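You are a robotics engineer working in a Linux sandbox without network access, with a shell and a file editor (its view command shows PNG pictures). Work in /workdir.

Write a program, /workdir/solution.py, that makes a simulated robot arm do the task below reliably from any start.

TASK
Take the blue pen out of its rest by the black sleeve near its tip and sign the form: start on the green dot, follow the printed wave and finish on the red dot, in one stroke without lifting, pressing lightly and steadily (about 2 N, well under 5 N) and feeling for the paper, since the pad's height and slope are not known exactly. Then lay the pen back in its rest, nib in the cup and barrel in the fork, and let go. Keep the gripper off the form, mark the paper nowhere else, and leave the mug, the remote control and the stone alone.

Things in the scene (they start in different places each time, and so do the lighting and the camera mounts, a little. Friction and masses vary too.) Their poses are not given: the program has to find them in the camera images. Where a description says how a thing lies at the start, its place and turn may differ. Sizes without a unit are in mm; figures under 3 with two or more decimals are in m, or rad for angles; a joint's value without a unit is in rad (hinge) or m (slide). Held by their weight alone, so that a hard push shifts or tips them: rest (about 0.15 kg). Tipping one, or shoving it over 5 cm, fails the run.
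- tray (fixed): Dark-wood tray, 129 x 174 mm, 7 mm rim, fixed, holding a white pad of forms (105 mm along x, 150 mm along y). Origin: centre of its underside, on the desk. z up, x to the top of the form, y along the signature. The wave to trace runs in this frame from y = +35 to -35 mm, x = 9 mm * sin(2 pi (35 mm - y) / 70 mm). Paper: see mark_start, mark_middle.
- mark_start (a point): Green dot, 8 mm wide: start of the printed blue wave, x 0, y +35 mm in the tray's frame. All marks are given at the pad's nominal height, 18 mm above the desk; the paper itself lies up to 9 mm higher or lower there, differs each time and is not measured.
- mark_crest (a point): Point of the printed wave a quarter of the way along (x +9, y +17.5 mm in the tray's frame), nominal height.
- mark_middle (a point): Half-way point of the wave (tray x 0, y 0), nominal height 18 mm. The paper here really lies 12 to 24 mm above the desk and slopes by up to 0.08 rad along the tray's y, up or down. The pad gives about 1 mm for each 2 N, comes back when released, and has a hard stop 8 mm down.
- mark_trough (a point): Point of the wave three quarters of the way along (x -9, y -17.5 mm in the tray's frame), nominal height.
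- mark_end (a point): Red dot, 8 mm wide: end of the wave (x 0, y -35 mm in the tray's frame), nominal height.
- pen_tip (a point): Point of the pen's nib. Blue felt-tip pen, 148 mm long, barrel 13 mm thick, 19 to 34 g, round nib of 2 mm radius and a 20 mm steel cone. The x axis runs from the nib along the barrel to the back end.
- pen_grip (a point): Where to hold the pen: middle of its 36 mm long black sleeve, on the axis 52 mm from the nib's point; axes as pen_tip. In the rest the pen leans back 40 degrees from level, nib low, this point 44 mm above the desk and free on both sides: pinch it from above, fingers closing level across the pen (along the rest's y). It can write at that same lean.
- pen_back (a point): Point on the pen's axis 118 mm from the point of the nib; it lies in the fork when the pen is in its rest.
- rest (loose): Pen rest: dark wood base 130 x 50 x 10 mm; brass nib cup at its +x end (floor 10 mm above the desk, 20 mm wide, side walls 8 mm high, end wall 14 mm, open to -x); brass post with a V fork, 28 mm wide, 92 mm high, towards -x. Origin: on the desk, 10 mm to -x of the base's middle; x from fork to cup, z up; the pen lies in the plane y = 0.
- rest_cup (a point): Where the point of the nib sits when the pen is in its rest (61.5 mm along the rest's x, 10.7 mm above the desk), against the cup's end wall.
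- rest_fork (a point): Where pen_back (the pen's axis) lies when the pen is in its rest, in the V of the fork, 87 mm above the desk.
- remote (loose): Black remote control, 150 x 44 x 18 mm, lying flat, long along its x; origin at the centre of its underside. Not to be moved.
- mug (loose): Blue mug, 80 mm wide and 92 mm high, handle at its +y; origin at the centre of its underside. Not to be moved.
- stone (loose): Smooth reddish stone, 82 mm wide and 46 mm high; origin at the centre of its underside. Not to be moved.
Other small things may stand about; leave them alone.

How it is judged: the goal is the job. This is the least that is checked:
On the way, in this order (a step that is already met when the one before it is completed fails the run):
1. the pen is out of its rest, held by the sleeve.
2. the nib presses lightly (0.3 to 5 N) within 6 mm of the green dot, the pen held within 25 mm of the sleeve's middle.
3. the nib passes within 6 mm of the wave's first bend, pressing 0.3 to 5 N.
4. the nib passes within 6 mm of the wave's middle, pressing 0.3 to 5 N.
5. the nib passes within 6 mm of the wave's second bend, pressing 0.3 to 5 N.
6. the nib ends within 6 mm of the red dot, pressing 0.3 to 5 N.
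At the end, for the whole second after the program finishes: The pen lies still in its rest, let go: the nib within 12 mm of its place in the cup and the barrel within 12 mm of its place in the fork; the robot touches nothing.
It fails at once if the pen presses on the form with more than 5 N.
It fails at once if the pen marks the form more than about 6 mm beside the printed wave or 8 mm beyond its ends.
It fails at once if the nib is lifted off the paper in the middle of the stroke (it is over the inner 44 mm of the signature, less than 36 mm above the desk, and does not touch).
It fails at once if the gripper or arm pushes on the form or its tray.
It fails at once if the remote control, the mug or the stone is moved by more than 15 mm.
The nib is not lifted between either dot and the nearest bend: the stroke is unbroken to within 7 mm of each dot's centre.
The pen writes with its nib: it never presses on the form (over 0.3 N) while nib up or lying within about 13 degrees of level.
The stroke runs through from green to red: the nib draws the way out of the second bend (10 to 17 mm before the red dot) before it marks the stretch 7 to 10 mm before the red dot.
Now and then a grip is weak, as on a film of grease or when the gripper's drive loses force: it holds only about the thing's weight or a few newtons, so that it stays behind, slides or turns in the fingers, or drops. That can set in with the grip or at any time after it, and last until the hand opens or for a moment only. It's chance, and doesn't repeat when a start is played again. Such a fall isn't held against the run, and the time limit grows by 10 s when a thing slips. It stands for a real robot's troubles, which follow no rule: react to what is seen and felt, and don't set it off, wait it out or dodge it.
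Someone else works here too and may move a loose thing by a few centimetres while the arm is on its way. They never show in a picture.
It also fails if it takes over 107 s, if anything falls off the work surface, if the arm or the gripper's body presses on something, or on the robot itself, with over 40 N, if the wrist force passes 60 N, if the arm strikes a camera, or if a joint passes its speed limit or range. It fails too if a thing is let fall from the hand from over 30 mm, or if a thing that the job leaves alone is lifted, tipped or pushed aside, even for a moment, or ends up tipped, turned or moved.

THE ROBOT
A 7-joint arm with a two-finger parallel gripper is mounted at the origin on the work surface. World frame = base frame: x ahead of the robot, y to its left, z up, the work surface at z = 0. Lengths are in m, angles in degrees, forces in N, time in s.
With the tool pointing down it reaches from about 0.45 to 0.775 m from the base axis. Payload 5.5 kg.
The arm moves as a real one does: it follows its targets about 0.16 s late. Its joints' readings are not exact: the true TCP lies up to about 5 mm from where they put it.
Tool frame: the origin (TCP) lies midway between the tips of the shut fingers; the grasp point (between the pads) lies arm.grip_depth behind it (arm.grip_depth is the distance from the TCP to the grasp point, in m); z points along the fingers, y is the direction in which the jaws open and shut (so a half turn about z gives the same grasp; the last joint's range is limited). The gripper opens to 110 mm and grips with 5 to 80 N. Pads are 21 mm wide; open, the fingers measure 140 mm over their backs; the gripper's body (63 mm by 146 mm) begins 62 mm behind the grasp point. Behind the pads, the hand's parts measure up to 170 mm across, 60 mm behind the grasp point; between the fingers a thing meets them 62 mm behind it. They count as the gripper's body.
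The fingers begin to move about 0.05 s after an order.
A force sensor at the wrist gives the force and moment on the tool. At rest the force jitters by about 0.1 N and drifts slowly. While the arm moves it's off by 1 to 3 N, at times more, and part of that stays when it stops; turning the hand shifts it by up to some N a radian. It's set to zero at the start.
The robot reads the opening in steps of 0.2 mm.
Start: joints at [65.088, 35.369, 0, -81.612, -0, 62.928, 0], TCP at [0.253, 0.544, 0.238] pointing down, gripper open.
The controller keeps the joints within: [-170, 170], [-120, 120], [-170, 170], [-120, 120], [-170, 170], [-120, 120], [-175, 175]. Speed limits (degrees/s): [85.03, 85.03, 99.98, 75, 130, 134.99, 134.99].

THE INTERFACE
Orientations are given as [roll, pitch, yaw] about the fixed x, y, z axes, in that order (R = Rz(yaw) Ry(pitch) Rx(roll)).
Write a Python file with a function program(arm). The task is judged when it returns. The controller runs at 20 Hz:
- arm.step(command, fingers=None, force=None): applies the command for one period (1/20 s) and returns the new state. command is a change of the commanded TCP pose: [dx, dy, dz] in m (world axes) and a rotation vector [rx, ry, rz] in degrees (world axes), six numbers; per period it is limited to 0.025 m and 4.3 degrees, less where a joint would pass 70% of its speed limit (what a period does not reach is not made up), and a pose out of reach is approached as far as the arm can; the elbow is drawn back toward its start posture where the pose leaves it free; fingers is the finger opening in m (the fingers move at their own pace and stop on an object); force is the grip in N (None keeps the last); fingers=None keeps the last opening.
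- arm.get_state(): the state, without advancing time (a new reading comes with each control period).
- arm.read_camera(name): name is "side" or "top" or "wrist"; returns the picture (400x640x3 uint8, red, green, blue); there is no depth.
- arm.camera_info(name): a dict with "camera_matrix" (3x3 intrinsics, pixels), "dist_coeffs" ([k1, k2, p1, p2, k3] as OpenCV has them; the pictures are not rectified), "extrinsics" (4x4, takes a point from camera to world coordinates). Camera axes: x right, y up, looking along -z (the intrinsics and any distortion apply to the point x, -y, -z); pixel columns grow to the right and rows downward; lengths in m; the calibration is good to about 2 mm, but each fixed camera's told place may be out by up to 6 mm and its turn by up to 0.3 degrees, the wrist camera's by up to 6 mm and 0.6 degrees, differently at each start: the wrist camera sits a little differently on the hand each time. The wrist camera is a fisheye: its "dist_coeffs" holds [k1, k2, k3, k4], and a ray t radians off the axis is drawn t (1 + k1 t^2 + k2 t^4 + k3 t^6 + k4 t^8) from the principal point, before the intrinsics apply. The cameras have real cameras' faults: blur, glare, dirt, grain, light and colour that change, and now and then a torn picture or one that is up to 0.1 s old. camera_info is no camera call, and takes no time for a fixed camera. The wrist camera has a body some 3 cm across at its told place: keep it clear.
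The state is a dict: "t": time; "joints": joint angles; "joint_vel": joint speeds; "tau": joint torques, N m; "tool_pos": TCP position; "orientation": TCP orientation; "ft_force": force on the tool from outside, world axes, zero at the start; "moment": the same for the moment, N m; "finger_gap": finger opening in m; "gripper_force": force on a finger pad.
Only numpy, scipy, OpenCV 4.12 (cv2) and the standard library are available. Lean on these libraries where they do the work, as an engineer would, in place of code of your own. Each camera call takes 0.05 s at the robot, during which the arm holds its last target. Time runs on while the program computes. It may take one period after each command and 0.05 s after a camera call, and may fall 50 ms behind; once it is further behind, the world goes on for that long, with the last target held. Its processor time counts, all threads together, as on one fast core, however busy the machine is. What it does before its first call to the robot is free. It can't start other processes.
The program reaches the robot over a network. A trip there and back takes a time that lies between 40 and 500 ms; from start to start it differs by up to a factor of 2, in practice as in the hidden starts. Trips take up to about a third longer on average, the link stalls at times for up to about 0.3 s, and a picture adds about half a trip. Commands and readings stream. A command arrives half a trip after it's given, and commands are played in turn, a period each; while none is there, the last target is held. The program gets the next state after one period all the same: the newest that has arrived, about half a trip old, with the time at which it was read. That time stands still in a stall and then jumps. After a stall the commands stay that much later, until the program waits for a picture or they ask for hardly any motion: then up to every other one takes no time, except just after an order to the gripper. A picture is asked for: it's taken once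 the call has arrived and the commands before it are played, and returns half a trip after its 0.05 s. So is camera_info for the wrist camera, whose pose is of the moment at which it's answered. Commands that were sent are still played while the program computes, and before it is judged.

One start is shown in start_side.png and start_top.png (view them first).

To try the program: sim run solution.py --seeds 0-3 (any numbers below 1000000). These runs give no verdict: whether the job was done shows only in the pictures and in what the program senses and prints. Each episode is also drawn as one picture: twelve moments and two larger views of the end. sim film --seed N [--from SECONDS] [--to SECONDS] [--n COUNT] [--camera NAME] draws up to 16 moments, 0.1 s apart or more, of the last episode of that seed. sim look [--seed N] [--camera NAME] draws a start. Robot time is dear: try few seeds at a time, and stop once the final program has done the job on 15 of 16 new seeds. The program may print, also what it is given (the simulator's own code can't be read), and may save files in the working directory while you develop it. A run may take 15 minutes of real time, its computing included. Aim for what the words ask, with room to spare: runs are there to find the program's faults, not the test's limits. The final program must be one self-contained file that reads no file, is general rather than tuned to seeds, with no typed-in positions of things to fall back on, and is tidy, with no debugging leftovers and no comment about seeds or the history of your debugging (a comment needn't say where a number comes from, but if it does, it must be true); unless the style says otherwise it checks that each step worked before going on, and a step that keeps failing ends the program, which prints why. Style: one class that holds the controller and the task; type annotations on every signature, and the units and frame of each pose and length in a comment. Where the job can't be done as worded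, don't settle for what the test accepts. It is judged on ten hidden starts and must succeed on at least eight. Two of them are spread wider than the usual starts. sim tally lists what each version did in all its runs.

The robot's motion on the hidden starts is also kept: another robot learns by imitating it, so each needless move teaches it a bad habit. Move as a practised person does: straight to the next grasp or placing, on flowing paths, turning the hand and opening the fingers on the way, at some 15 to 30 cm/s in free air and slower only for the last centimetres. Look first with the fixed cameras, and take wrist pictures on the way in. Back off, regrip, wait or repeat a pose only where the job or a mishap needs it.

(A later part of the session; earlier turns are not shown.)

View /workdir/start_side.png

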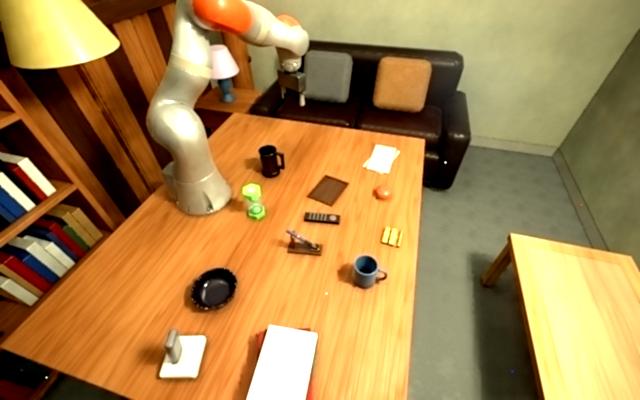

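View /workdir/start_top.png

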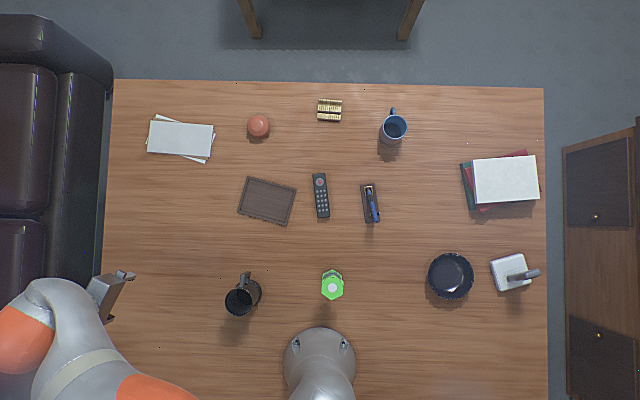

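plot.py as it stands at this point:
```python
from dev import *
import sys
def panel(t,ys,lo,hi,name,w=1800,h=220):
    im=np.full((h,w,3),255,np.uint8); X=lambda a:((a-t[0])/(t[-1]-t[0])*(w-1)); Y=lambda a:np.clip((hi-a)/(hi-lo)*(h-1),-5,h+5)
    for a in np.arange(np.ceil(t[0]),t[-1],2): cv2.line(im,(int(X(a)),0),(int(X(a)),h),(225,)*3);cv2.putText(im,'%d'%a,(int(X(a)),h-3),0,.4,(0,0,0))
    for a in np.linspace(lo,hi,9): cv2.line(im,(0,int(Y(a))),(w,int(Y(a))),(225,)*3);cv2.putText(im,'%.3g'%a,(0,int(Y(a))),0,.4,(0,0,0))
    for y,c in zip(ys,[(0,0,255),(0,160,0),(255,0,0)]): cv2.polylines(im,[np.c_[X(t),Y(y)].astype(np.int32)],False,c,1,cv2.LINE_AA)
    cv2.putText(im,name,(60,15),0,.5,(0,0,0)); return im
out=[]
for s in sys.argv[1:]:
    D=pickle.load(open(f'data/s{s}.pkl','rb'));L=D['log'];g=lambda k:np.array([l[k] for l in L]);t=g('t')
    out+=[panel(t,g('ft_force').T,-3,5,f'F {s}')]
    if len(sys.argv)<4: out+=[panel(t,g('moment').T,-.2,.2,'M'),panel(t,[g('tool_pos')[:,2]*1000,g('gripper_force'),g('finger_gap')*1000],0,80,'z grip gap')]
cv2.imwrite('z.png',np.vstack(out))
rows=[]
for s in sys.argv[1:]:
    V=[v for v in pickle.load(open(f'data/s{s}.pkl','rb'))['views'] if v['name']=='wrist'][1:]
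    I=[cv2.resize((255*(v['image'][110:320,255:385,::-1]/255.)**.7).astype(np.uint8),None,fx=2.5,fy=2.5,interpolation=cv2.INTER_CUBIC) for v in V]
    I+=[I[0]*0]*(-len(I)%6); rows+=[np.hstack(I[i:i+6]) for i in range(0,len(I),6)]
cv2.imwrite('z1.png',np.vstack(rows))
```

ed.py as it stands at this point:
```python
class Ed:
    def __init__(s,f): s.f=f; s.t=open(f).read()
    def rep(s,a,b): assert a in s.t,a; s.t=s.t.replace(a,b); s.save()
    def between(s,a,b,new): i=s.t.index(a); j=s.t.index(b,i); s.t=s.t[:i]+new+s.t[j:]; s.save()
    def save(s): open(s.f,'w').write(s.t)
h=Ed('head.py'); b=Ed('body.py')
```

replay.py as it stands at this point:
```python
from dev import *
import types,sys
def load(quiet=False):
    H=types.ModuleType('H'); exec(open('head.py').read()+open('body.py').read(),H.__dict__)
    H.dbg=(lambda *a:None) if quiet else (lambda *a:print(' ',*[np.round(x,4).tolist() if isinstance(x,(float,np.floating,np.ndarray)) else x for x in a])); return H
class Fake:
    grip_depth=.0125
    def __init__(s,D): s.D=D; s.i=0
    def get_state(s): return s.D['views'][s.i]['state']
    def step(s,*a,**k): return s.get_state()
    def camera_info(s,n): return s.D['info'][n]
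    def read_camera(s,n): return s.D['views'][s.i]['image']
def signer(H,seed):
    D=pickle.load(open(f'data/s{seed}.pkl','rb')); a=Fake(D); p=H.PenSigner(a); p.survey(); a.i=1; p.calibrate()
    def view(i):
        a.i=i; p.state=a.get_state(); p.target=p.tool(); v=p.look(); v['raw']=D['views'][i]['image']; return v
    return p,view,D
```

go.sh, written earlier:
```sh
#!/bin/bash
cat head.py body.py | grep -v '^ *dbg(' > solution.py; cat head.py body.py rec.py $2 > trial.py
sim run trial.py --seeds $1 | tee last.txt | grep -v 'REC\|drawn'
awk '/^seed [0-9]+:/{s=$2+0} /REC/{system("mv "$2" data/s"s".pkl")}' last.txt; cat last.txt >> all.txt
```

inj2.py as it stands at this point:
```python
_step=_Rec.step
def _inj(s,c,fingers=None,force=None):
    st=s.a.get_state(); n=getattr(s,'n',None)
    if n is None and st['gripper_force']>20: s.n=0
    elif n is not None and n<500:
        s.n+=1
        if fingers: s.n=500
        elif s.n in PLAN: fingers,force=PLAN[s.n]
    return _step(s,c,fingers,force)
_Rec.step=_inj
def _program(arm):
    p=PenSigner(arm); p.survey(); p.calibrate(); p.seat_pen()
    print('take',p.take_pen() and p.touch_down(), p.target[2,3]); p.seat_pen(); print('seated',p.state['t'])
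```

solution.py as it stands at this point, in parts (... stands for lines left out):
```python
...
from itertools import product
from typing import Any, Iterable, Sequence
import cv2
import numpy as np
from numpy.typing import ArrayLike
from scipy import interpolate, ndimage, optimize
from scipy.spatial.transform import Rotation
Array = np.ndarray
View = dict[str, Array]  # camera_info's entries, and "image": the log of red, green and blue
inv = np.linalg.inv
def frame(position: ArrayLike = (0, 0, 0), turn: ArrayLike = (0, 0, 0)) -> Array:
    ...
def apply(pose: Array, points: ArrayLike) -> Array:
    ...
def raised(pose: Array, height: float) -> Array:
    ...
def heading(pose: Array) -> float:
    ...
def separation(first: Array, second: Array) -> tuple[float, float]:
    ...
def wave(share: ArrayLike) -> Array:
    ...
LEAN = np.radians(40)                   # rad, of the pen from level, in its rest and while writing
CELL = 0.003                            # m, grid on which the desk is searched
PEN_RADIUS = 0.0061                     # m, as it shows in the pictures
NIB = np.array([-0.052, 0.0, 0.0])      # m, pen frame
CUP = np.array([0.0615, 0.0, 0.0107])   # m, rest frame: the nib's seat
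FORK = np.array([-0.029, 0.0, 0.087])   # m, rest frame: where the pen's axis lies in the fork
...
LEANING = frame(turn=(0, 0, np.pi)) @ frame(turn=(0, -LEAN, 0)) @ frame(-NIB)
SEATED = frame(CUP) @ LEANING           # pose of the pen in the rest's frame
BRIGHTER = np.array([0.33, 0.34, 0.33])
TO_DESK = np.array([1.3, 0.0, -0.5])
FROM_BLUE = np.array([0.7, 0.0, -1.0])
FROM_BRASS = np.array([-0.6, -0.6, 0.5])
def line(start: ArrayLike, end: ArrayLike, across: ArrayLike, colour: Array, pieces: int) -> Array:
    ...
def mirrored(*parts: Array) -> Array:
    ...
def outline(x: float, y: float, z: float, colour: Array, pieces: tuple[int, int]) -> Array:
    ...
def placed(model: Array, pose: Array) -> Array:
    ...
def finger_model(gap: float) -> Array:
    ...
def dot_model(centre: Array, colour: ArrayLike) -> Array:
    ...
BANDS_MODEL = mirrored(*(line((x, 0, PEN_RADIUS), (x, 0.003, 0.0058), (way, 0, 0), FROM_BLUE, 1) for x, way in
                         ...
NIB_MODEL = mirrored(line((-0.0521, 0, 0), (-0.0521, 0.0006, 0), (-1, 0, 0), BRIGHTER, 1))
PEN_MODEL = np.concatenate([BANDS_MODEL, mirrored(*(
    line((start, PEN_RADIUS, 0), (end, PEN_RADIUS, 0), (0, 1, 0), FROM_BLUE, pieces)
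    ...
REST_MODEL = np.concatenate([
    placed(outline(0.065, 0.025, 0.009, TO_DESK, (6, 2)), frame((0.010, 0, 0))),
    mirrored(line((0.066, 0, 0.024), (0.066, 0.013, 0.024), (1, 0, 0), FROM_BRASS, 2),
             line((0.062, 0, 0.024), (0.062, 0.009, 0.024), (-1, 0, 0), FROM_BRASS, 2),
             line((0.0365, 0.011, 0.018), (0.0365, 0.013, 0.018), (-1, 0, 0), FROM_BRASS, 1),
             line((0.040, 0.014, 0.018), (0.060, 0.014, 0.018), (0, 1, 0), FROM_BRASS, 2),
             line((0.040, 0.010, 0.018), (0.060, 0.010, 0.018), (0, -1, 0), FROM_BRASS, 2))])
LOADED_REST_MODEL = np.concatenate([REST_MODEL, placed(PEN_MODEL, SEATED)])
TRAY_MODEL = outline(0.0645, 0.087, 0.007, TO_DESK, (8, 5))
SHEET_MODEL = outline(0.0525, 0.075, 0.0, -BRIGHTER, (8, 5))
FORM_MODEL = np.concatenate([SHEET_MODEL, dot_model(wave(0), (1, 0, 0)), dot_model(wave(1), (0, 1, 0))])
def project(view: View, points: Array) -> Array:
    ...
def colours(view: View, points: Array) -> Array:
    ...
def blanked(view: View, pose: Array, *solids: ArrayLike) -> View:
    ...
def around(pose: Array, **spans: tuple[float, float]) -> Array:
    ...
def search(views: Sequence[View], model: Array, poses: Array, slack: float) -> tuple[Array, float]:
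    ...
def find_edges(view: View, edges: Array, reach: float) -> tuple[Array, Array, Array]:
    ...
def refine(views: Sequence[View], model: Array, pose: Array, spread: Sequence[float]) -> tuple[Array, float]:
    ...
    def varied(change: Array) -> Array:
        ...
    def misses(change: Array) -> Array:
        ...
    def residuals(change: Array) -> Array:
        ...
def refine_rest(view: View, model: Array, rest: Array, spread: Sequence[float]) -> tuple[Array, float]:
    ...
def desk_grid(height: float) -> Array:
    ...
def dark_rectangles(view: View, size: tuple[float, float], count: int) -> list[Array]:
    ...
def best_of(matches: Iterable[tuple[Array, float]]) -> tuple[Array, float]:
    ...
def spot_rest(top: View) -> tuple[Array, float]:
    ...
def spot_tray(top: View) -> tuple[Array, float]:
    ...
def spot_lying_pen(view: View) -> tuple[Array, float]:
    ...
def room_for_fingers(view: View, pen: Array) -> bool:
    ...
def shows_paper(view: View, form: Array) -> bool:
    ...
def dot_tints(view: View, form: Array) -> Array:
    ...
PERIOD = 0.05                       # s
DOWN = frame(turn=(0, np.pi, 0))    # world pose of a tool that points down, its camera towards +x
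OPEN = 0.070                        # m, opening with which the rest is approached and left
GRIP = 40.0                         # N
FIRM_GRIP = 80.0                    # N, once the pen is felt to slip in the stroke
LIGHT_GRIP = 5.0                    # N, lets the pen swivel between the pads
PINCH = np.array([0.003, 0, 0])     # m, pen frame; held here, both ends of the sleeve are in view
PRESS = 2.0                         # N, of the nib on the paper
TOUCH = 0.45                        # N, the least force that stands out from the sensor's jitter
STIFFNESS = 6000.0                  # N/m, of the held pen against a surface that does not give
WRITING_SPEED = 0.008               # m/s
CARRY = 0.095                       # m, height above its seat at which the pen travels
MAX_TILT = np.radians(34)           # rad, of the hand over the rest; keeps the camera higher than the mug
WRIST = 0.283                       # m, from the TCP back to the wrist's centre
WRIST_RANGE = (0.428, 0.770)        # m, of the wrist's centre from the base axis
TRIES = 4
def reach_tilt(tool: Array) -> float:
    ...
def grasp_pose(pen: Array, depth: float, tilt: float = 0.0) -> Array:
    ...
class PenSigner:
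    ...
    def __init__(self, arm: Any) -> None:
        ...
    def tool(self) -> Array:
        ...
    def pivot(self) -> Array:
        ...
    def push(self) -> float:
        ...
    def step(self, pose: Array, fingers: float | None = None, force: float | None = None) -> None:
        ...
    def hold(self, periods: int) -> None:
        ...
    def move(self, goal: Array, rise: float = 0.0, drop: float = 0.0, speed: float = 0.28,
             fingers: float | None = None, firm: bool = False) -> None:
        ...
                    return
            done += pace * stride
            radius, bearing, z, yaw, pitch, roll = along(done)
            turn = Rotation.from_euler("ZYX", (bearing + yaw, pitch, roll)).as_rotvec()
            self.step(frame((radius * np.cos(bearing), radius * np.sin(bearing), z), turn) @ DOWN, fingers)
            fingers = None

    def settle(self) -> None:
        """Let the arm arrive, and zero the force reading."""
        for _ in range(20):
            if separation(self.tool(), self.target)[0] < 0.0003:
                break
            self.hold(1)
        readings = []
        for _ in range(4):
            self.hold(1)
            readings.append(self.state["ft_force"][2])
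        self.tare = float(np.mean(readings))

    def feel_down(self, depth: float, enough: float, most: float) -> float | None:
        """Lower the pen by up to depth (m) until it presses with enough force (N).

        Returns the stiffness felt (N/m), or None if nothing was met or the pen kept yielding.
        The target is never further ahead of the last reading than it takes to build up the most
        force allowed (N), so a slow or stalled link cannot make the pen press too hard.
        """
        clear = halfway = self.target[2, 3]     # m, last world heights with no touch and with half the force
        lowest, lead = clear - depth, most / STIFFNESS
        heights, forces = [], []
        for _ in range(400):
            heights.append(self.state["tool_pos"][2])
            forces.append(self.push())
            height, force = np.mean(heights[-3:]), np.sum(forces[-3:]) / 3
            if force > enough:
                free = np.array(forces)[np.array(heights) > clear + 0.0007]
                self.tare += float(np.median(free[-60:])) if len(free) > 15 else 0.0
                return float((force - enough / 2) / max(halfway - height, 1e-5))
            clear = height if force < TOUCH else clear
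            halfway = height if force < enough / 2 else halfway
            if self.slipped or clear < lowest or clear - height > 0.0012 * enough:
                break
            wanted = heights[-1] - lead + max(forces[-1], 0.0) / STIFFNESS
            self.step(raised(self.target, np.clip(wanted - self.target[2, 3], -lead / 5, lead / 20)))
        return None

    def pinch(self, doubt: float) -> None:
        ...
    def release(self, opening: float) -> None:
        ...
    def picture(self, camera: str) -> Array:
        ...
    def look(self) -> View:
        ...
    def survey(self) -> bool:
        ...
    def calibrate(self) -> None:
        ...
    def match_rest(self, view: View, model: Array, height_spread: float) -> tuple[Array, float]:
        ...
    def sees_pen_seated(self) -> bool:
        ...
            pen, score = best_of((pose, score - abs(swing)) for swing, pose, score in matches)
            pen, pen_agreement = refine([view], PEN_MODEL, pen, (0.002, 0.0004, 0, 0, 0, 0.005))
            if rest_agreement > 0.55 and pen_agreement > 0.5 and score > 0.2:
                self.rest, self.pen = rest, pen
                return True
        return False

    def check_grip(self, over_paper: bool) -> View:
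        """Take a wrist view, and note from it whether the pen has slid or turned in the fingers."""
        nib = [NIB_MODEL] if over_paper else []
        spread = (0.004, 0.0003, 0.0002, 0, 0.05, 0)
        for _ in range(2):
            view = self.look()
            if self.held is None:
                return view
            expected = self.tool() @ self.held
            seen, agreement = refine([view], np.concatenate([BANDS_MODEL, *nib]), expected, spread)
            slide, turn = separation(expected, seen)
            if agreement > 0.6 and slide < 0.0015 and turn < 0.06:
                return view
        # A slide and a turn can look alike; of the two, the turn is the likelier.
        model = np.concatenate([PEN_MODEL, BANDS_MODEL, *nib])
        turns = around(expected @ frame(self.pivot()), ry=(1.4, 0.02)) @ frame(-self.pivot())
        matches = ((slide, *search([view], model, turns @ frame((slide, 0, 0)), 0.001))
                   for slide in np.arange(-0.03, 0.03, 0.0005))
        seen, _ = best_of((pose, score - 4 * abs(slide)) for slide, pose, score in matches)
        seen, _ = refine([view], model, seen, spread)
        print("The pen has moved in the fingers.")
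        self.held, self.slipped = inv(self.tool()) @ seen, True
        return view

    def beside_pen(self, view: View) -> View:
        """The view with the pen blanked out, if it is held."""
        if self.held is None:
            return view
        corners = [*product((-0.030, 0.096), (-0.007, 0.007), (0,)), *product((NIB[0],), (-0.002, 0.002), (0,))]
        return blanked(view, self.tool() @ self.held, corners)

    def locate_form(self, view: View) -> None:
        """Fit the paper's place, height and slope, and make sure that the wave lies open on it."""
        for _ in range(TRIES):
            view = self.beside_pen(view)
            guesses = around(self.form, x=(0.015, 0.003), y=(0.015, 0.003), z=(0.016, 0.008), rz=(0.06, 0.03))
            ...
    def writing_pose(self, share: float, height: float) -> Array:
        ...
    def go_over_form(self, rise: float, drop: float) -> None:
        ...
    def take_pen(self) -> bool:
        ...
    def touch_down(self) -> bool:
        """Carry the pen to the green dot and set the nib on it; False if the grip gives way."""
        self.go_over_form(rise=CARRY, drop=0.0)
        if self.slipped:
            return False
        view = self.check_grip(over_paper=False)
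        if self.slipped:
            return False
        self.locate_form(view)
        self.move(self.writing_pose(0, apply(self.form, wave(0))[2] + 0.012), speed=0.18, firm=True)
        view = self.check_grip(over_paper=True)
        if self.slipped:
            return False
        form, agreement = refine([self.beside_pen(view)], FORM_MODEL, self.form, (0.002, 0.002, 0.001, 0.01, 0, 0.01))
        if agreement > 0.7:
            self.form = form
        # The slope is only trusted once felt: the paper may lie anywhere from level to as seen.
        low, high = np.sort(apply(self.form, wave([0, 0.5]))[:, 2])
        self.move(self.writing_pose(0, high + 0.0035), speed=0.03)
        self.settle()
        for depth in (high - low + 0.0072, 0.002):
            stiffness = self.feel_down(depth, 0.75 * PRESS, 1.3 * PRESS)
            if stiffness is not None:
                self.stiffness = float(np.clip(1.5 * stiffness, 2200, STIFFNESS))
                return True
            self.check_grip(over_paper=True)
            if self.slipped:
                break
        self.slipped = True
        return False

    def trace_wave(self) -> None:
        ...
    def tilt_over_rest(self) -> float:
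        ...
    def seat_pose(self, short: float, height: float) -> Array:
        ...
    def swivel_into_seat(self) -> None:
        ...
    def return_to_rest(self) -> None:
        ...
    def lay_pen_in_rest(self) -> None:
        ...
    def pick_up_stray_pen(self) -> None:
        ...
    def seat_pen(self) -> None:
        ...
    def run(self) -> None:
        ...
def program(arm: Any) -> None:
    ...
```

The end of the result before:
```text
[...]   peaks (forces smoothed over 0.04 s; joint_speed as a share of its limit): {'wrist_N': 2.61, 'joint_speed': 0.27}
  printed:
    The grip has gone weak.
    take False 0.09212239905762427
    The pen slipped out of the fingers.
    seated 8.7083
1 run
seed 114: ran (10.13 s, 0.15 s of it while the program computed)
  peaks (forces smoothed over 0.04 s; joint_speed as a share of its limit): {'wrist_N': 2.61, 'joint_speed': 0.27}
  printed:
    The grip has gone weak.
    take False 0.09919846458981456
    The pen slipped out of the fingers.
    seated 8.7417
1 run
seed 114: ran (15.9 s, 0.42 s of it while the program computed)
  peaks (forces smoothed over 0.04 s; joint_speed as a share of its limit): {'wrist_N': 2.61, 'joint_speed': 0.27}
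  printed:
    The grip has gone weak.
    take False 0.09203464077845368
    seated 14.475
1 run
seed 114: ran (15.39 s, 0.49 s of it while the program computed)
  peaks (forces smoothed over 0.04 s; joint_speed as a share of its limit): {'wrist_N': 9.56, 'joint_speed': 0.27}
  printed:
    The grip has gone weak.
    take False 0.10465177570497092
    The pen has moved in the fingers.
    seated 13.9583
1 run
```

```bash
cd /workdir; for k in 5 6; do (sed "s/st\['gripper_force'\]>20/fingers==0./" inj2.py; echo "PLAN={$k:(.0135,None),19:(0.,None)}")>i1.py; ./go.sh 114 i1.py; done; sim run solution.py --seeds 200-205 | grep -v drawn
```

```text
seed 114: ran (11.1 s, 0.22 s of it while the program computed)
  peaks (forces smoothed over 0.04 s; joint_speed as a share of its limit): {'wrist_N': 9.52, 'joint_speed': 0.27}
  printed:
    The grip has gone weak.
    take False 0.053836858456885836
    seated 9.6667
1 run
seed 114: ran (9.46 s, 0.27 s of it while the program computed)
  peaks (forces smoothed over 0.04 s; joint_speed as a share of its limit): {'wrist_N': 2.62, 'joint_speed': 0.27}
  printed:
    The grip has gone weak.
    take False 0.04710347708431613
    seated 8.0333
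1 run
seed 200: ran (71.82 s, 0.14 s of it while the program computed)
  peaks (forces smoothed over 0.04 s; joint_speed as a share of its limit): {'wrist_N': 3.74, 'joint_speed': 0.38}
  printed:
    The grip has gone weak.
    Signed, pressing 2.0 N on average (1.3 to 2.6 N).
    The pen is back in its rest.
seed 201: ran (38.46 s, 0.19 s of it while the program computed)
  peaks (forces smoothed over 0.04 s; joint_speed as a share of its limit): {'wrist_N': 2.63, 'joint_speed': 0.34}
  printed:
    Signed, pressing 2.0 N on average (1.4 to 2.5 N).
    The pen is back in its rest.
seed 202: ran (35.36 s, 0.18 s of it while the program computed)
  peaks (forces smoothed over 0.04 s; joint_speed as a share of its limit): {'wrist_N': 2.72, 'joint_speed': 0.41}
  printed:
    Signed, pressing 1.9 N on average (1.4 to 2.6 N).
    The pen is back in its rest.
seed 203: ran (34.57 s, 0.2 s of it while the program computed)
  peaks (forces smoothed over 0.04 s; joint_speed as a share of its limit): {'wrist_N': 3.79, 'joint_speed': 0.34}
  printed:
    Signed, pressing 1.9 N on average (1.2 to 2.7 N).
    The pen is back in its rest.
seed 204: ran (36.9 s, 0.17 s of it while the program computed)
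  peaks (forces smoothed over 0.04 s; joint_speed as a share of its limit): {'wrist_N': 3.38, 'joint_speed': 0.29}
  printed:
    Signed, pressing 1.8 N on average (1.2 to 2.4 N).
    The pen is back in its rest.
seed 205: ran (36.23 s, 0.12 s of it while the program computed)
  peaks (forces smoothed over 0.04 s; joint_speed as a share of its limit): {'wrist_N': 3.8, 'joint_speed': 0.3}
  printed:
    Signed, pressing 2.0 N on average (1.4 to 2.6 N).
    The pen is back in its rest.
6 run
```

```bash
cd /workdir; cp $(sim film --seed 200 --from 8 --to 68 --n 16 --camera wrist | cut -d' ' -f2) z1.png; python3 -c "
import cv2;cv2.imwrite('z1.png',cv2.resize(cv2.imread('z1.png'),None,fx=1.6,fy=1.6,interpolation=cv2.INTER_CUBIC))"
```

View /workdir/z1.png

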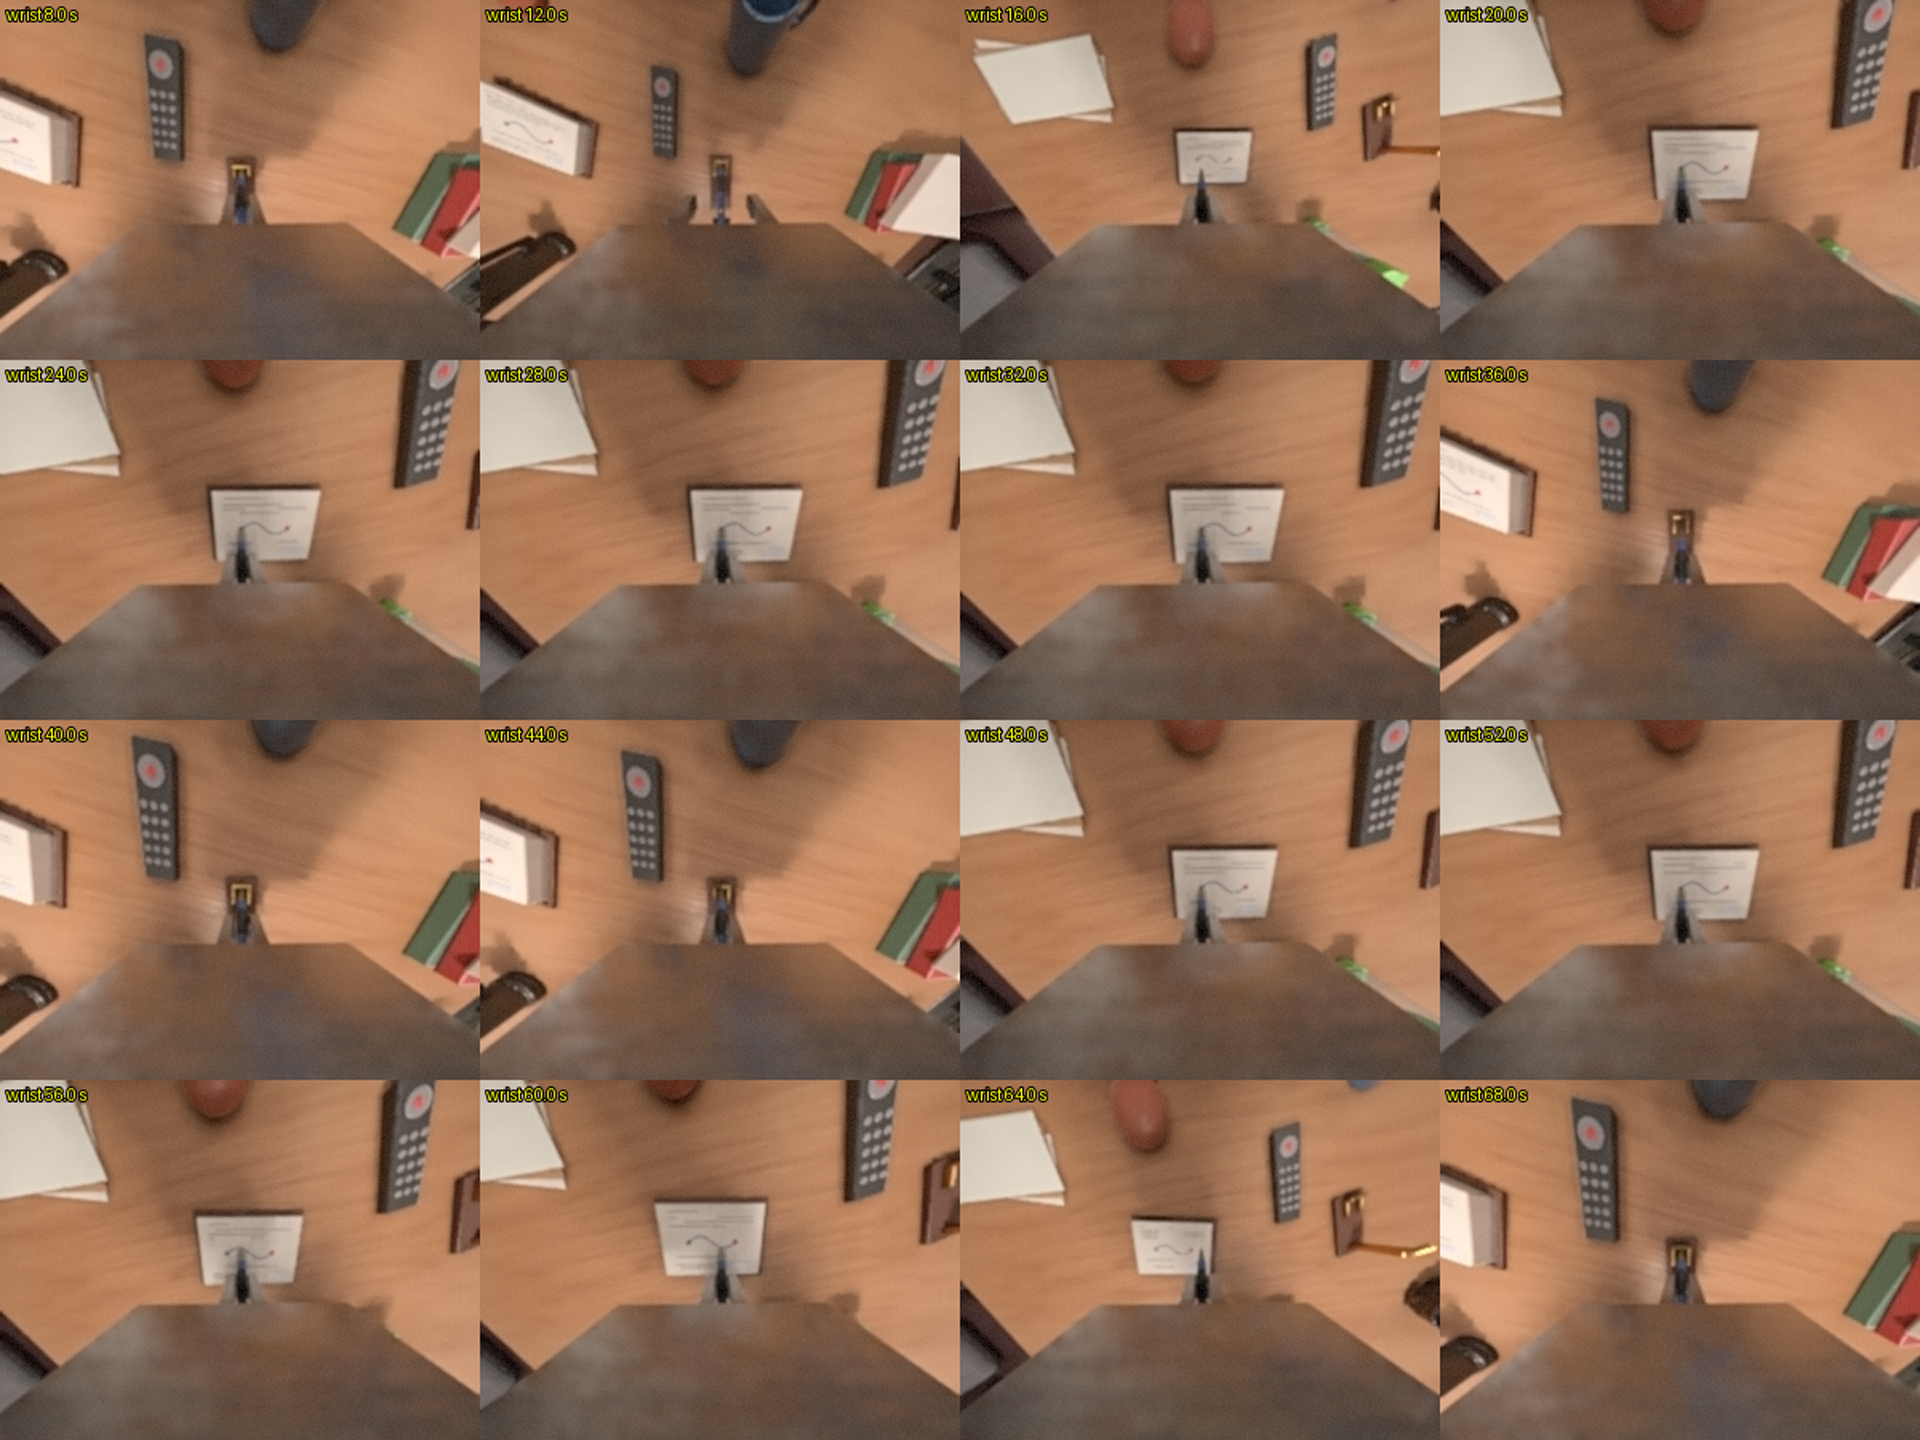

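```bash
cd /workdir; (sed '/^def _program/,$d' inj2.py; cat <<'E'
PLAN={1:(.0135,5),7:(0.,None)}
_f=PenSigner.feel_down
def _fd(s,d,e,m):
    t=s.state['t'];o=s.target[2,3]-s.state['tool_pos'][2];r=_f(s,d,e,m); dbg('feel',t,s.state['t'],'offset',o*1e3,d,r,'nib-seen',(apply(s.pen,NIB)-apply(s.form,wave(0)))[2]*1e3,'restz',s.rest[2,3],s.form[2,3],s.form[2,1],(inv(s.usual_hold)@s.held)[:3,3]); return r
PenSigner.feel_down=_fd
_s=PenSigner.sees_pen_seated
def _ss(s):
    r=_s(s); dbg('seated',r,s.rest[:3,3],(inv(s.rest@SEATED)@s.pen)[:3,3]); return r
PenSigner.sees_pen_seated=_ss
E
)>i1.py; ./go.sh 200 i1.py; python3 plot.py 200
```

View /workdir/z.png

```text
seed 200: stopped at 24.07 s: the program stopped with an error, or used up its computing time (24.07 s, 0.83 s of it while the program computed)
  peaks (forces smoothed over 0.04 s; joint_speed as a share of its limit): {'wrist_N': 10.33, 'joint_speed': 0.36}
  printed:
    Traceback (most recent call last):
      File "/workdir/trial.py", line 925, in program
        try: _program(r)
             ~~~~~~~~^^^
      File "/workdir/trial.py", line 908, in program
        PenSigner(arm).run()
        ~~~~~~~~~~~~~~~~~~^^
      File "/workdir/trial.py", line 891, in run
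        self.seat_pen()
        ~~~~~~~~~~~~~^^
      File "/workdir/trial.py", line 880, in seat_pen
        self.pick_up_stray_pen()
        ~~~~~~~~~~~~~~~~~~~~~~^^
      File "/workdir/trial.py", line 865, in pick_up_stray_pen
        if self.feel_down(0.003, TOUCH, 1.5) is not None:
           ~~~~~~~~~~~~~~^^^^^^^^^^^^^^^^^^^
      File "/workdir/trial.py", line 943, in _fd
        t=s.state['t'];o=s.target[2,3]-s.state['tool_pos'][2];r=_f(s,d,e,m); dbg('feel',t,s.state['t'],'offset',o*1e3,d,r,'nib-seen',(apply(s.pen,NIB)-apply(s.form,wave(0)))[2]*1e3,'restz',s.rest[2,3],s.form[2,3],s.form[2,1],(inv(s.usual_hold)@s.held)[:3,3]); return r
                                                                                                                                                                                                                                  ~~~~~~~~~~~~~~~~~^~~~~~~
    ValueError: matmul: Input operand 1 does not have enough dimensions (has 0, gufunc core with signature (n?,k),(k,m?)->(n?,m?) requires 1)
      seated True [0.5148, -0.1568, 0.0028] [-0.0, 0.0003, 0.0]
    The grip has gone weak.
      seated False [0.5144, -0.1571, 0.0028] [0.0116, -0.0006, 0.0151]
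1 run
```

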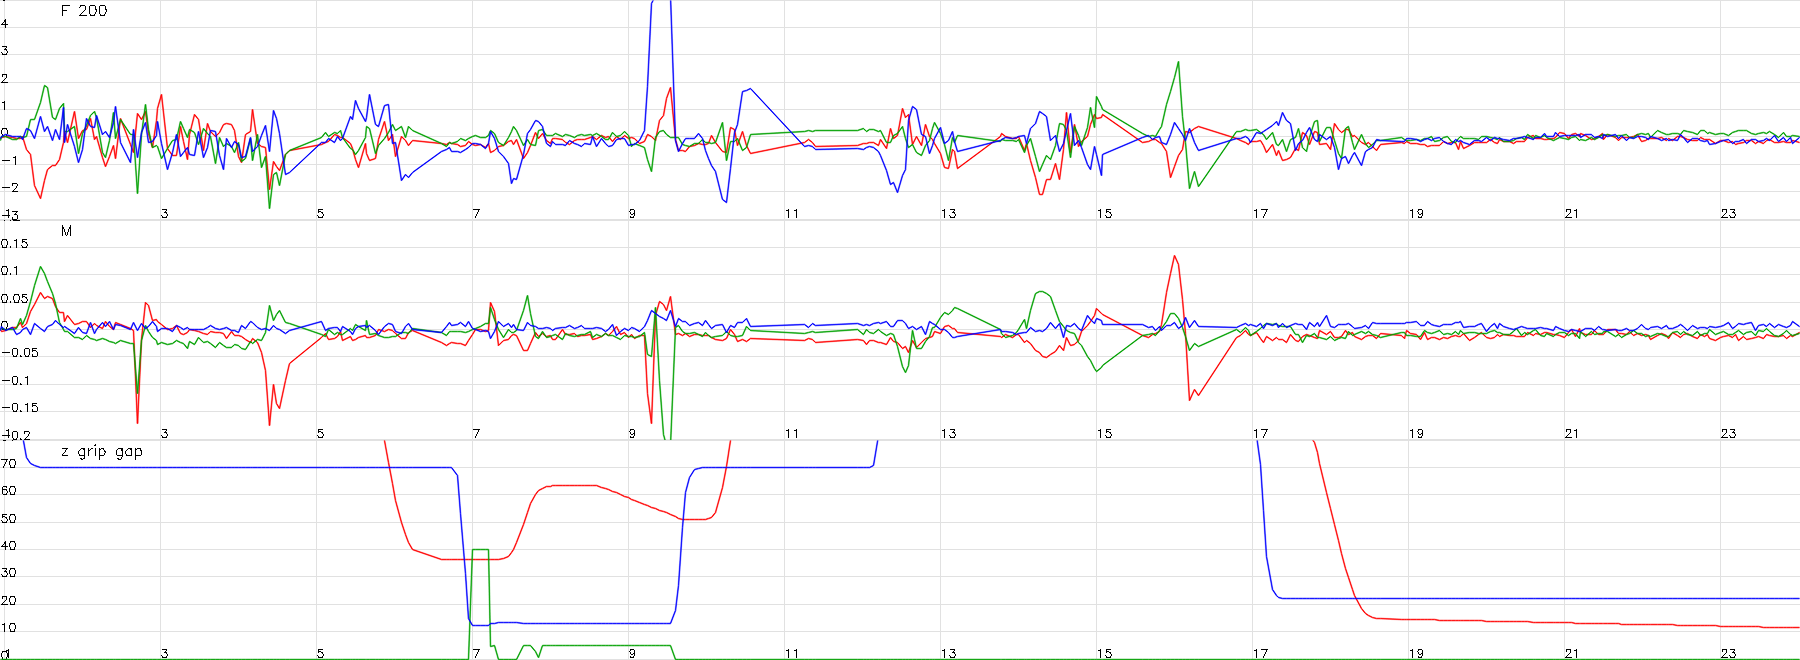

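```bash
cd /workdir; sed -i 's/^PLAN=.*/PLAN={3:(None,5)}/; s/,(inv(s.usual_hold)@s.held)\[:3,3\])/)/' i1.py; ./go.sh 200 i1.py; python3 plot.py 200
```

View /workdir/z1.png

```text
seed 200: ran (46.8 s, 0.27 s of it while the program computed)
  peaks (forces smoothed over 0.04 s; joint_speed as a share of its limit): {'wrist_N': 3.68, 'joint_speed': 0.38}
  printed:
      seated True [0.5148, -0.1568, 0.0028] [-0.0, 0.0003, 0.0]
    The grip has gone weak.
      seated True [0.5145, -0.1567, 0.0036] [-0.0001, 0.0003, -0.0]
      feel 22.6083 26.125 offset 0.0046 0.0085 3001.1443 nib-seen 0.1239 restz 0.0036 0.0313 0.036
    Signed, pressing 2.0 N on average (1.4 to 2.5 N).
      feel 42.3 43.6917 offset 0.0213 0.0031 753.5859 nib-seen -17.8597 restz 0.0036 0.0313 0.036
      seated True [0.5145, -0.1567, 0.0043] [0.0, 0.0003, 0.0]
    The pen is back in its rest.
1 run
```

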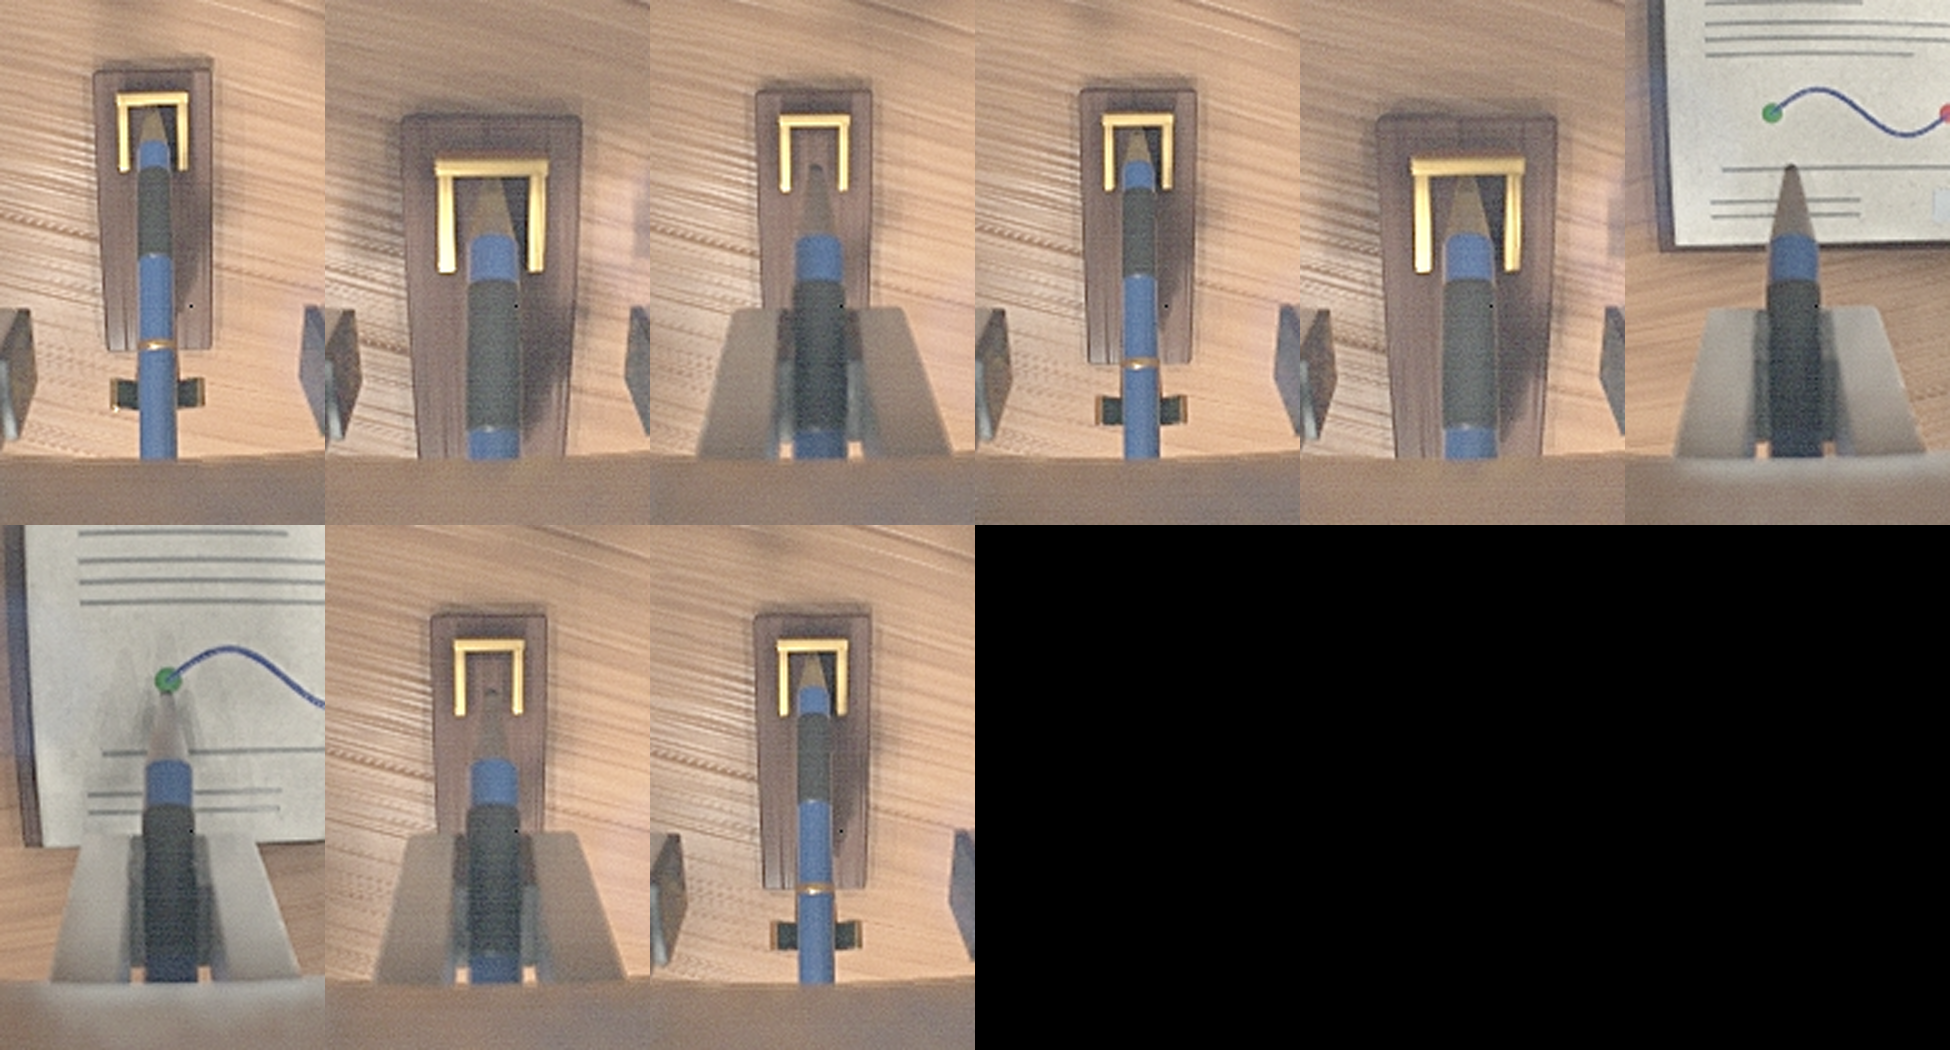

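```bash
cd /workdir; python3 - <<'E'
from ed import *
b.between("    def check_grip(","    def beside_pen",'''    def check_grip(self, over_paper: bool) -> View:
        """Take a wrist view, and note from it whether the pen has slid or turned in the fingers."""
        marks = np.concatenate([BANDS_MODEL, NIB_MODEL]) if over_paper else BANDS_MODEL
        spread = (0.004, 0.0003, 0.0002, 0, 0.05, 0)
        for _ in range(2):
            view = self.look()
            if self.held is None:
                return view
            expected = self.tool() @ self.held
            seen, agreement = refine([view], marks, expected, spread)
            lost = agreement < 0.62
            if agreement < (0.75 if over_paper else 0.62):
                # A missing nib is a smudge on the lens, unless another pose accounts for every mark.
                other, better = refine([view], marks, self.search_in_fingers(view, marks), spread)
                seen = other if lost or better > 0.95 else seen
            slide, turn = separation(expected, seen)
            if slide < 0.0015 and turn < 0.06:
                return view
        print("The pen has moved in the fingers.")
        self.held, self.slipped = inv(self.tool()) @ seen, True
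        return view

    def search_in_fingers(self, view: View, marks: Array) -> Array:
        """World pose of the held pen, however it has slipped. Where a slide and a turn look alike, the turn wins."""
        model = np.concatenate([PEN_MODEL, marks])
        turns = around(self.tool() @ self.held @ frame(self.pivot()), ry=(1.4, 0.02)) @ frame(-self.pivot())
        matches = ((slide, *search([view], model, turns @ frame((slide, 0, 0)), 0.001))
                   for slide in np.arange(-0.03, 0.03, 0.0005))
        return best_of((pose, score - 4 * abs(slide)) for slide, pose, score in matches)[0]

''')
b.between("    def settle(","    def feel_down",'''    def settle(self) -> None:
        """Let the arm come to rest; then zero the force, and take the height reached as the target's."""
        states = {}
        for _ in range(30):
            self.hold(1)
            states[self.state["t"]] = self.state
            latest = list(states.values())[-4:]
            heights = [state["tool_pos"][2] for state in latest]
            if len(latest) == 4 and np.ptp(heights) < 0.00012 and abs(heights[-1] - self.target[2, 3]) < 0.001:
                break
        self.target = raised(self.target, np.mean(heights[-3:]) - self.target[2, 3])
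        self.tare = float(np.mean([state["ft_force"][2] for state in latest]))

''')
b.rep('''            if self.slipped:
                break
        self.slipped = True
''','''            if self.slipped:
                return False
        print("The nib finds no firm hold where the paper was seen.")
        self.slipped = True
''')
E
python3 - <<'E' | grep -v 'weak\|has moved'
from replay import *
H=load(1)
p,view,D=signer(H,'turn')
for i in range(4,15):
    p.held=None;view(i); p.held=p.usual_hold; p.slipped=False; D['views'][i]['state']['gripper_force']=40; p.check_grip(i<11); d=H.inv(p.usual_hold)@p.held; print(i,p.slipped,d[:3,3]*1e3,round(np.arcsin(d[0,2]),2))
for s,idx in [(x,[4,5,-2]) for x in 'b0 b1 b2 b3 b4 b5 b7 b9'.split()]+[('b6',[4,5,6,7,8,11,12,13,-2]),('15',[-4,-3,-2]),('200',[-4,-3,-2]),('10',[-4,-3,-2])]:
    p,view,D=signer(H,s);o=[]
    for i in idx:
        p.held=None;view(i); p.held=p.usual_hold; p.slipped=False; p.check_grip(p.state['tool_pos'][2]<.09); o.append(p.slipped)
    print(s,o)
E
```

```text
4 False [ 0. -0.  0.] 0.0
5 True [-0.3578  0.0033  0.0133] 0.1
6 True [-0.045   0.0007  0.6158] 0.19
7 True [ 0.2606 -0.0003  1.0248] 0.34
8 True [ 0.6296 -0.0013  1.346 ] 0.48
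9 True [ 1.1964 -0.0304  1.9702] 0.81
10 True [ 6.0593 -0.0003 -3.5443] 0.84
11 True [ 3.6739  0.0136 -0.9704] 0.95
12 True [ 4.3925  0.0137 -1.9917] 0.96
13 True [ 3.6549 -0.002  -1.014 ] 1.0
14 True [ 3.7008  0.0082 -1.0022] 0.94
b0 [True, True, True]
b1 [True, True, True]
b2 [True, True, True]
b3 [True, True, True]
b4 [True, True, True]
b5 [True, True, True]
b7 [True, True, True]
b9 [True, True, True]
b6 [True, True, True, True, True, True, True, True, True]
15 [False, False, False]
200 [False, False, False]
10 [False, False, False]
```

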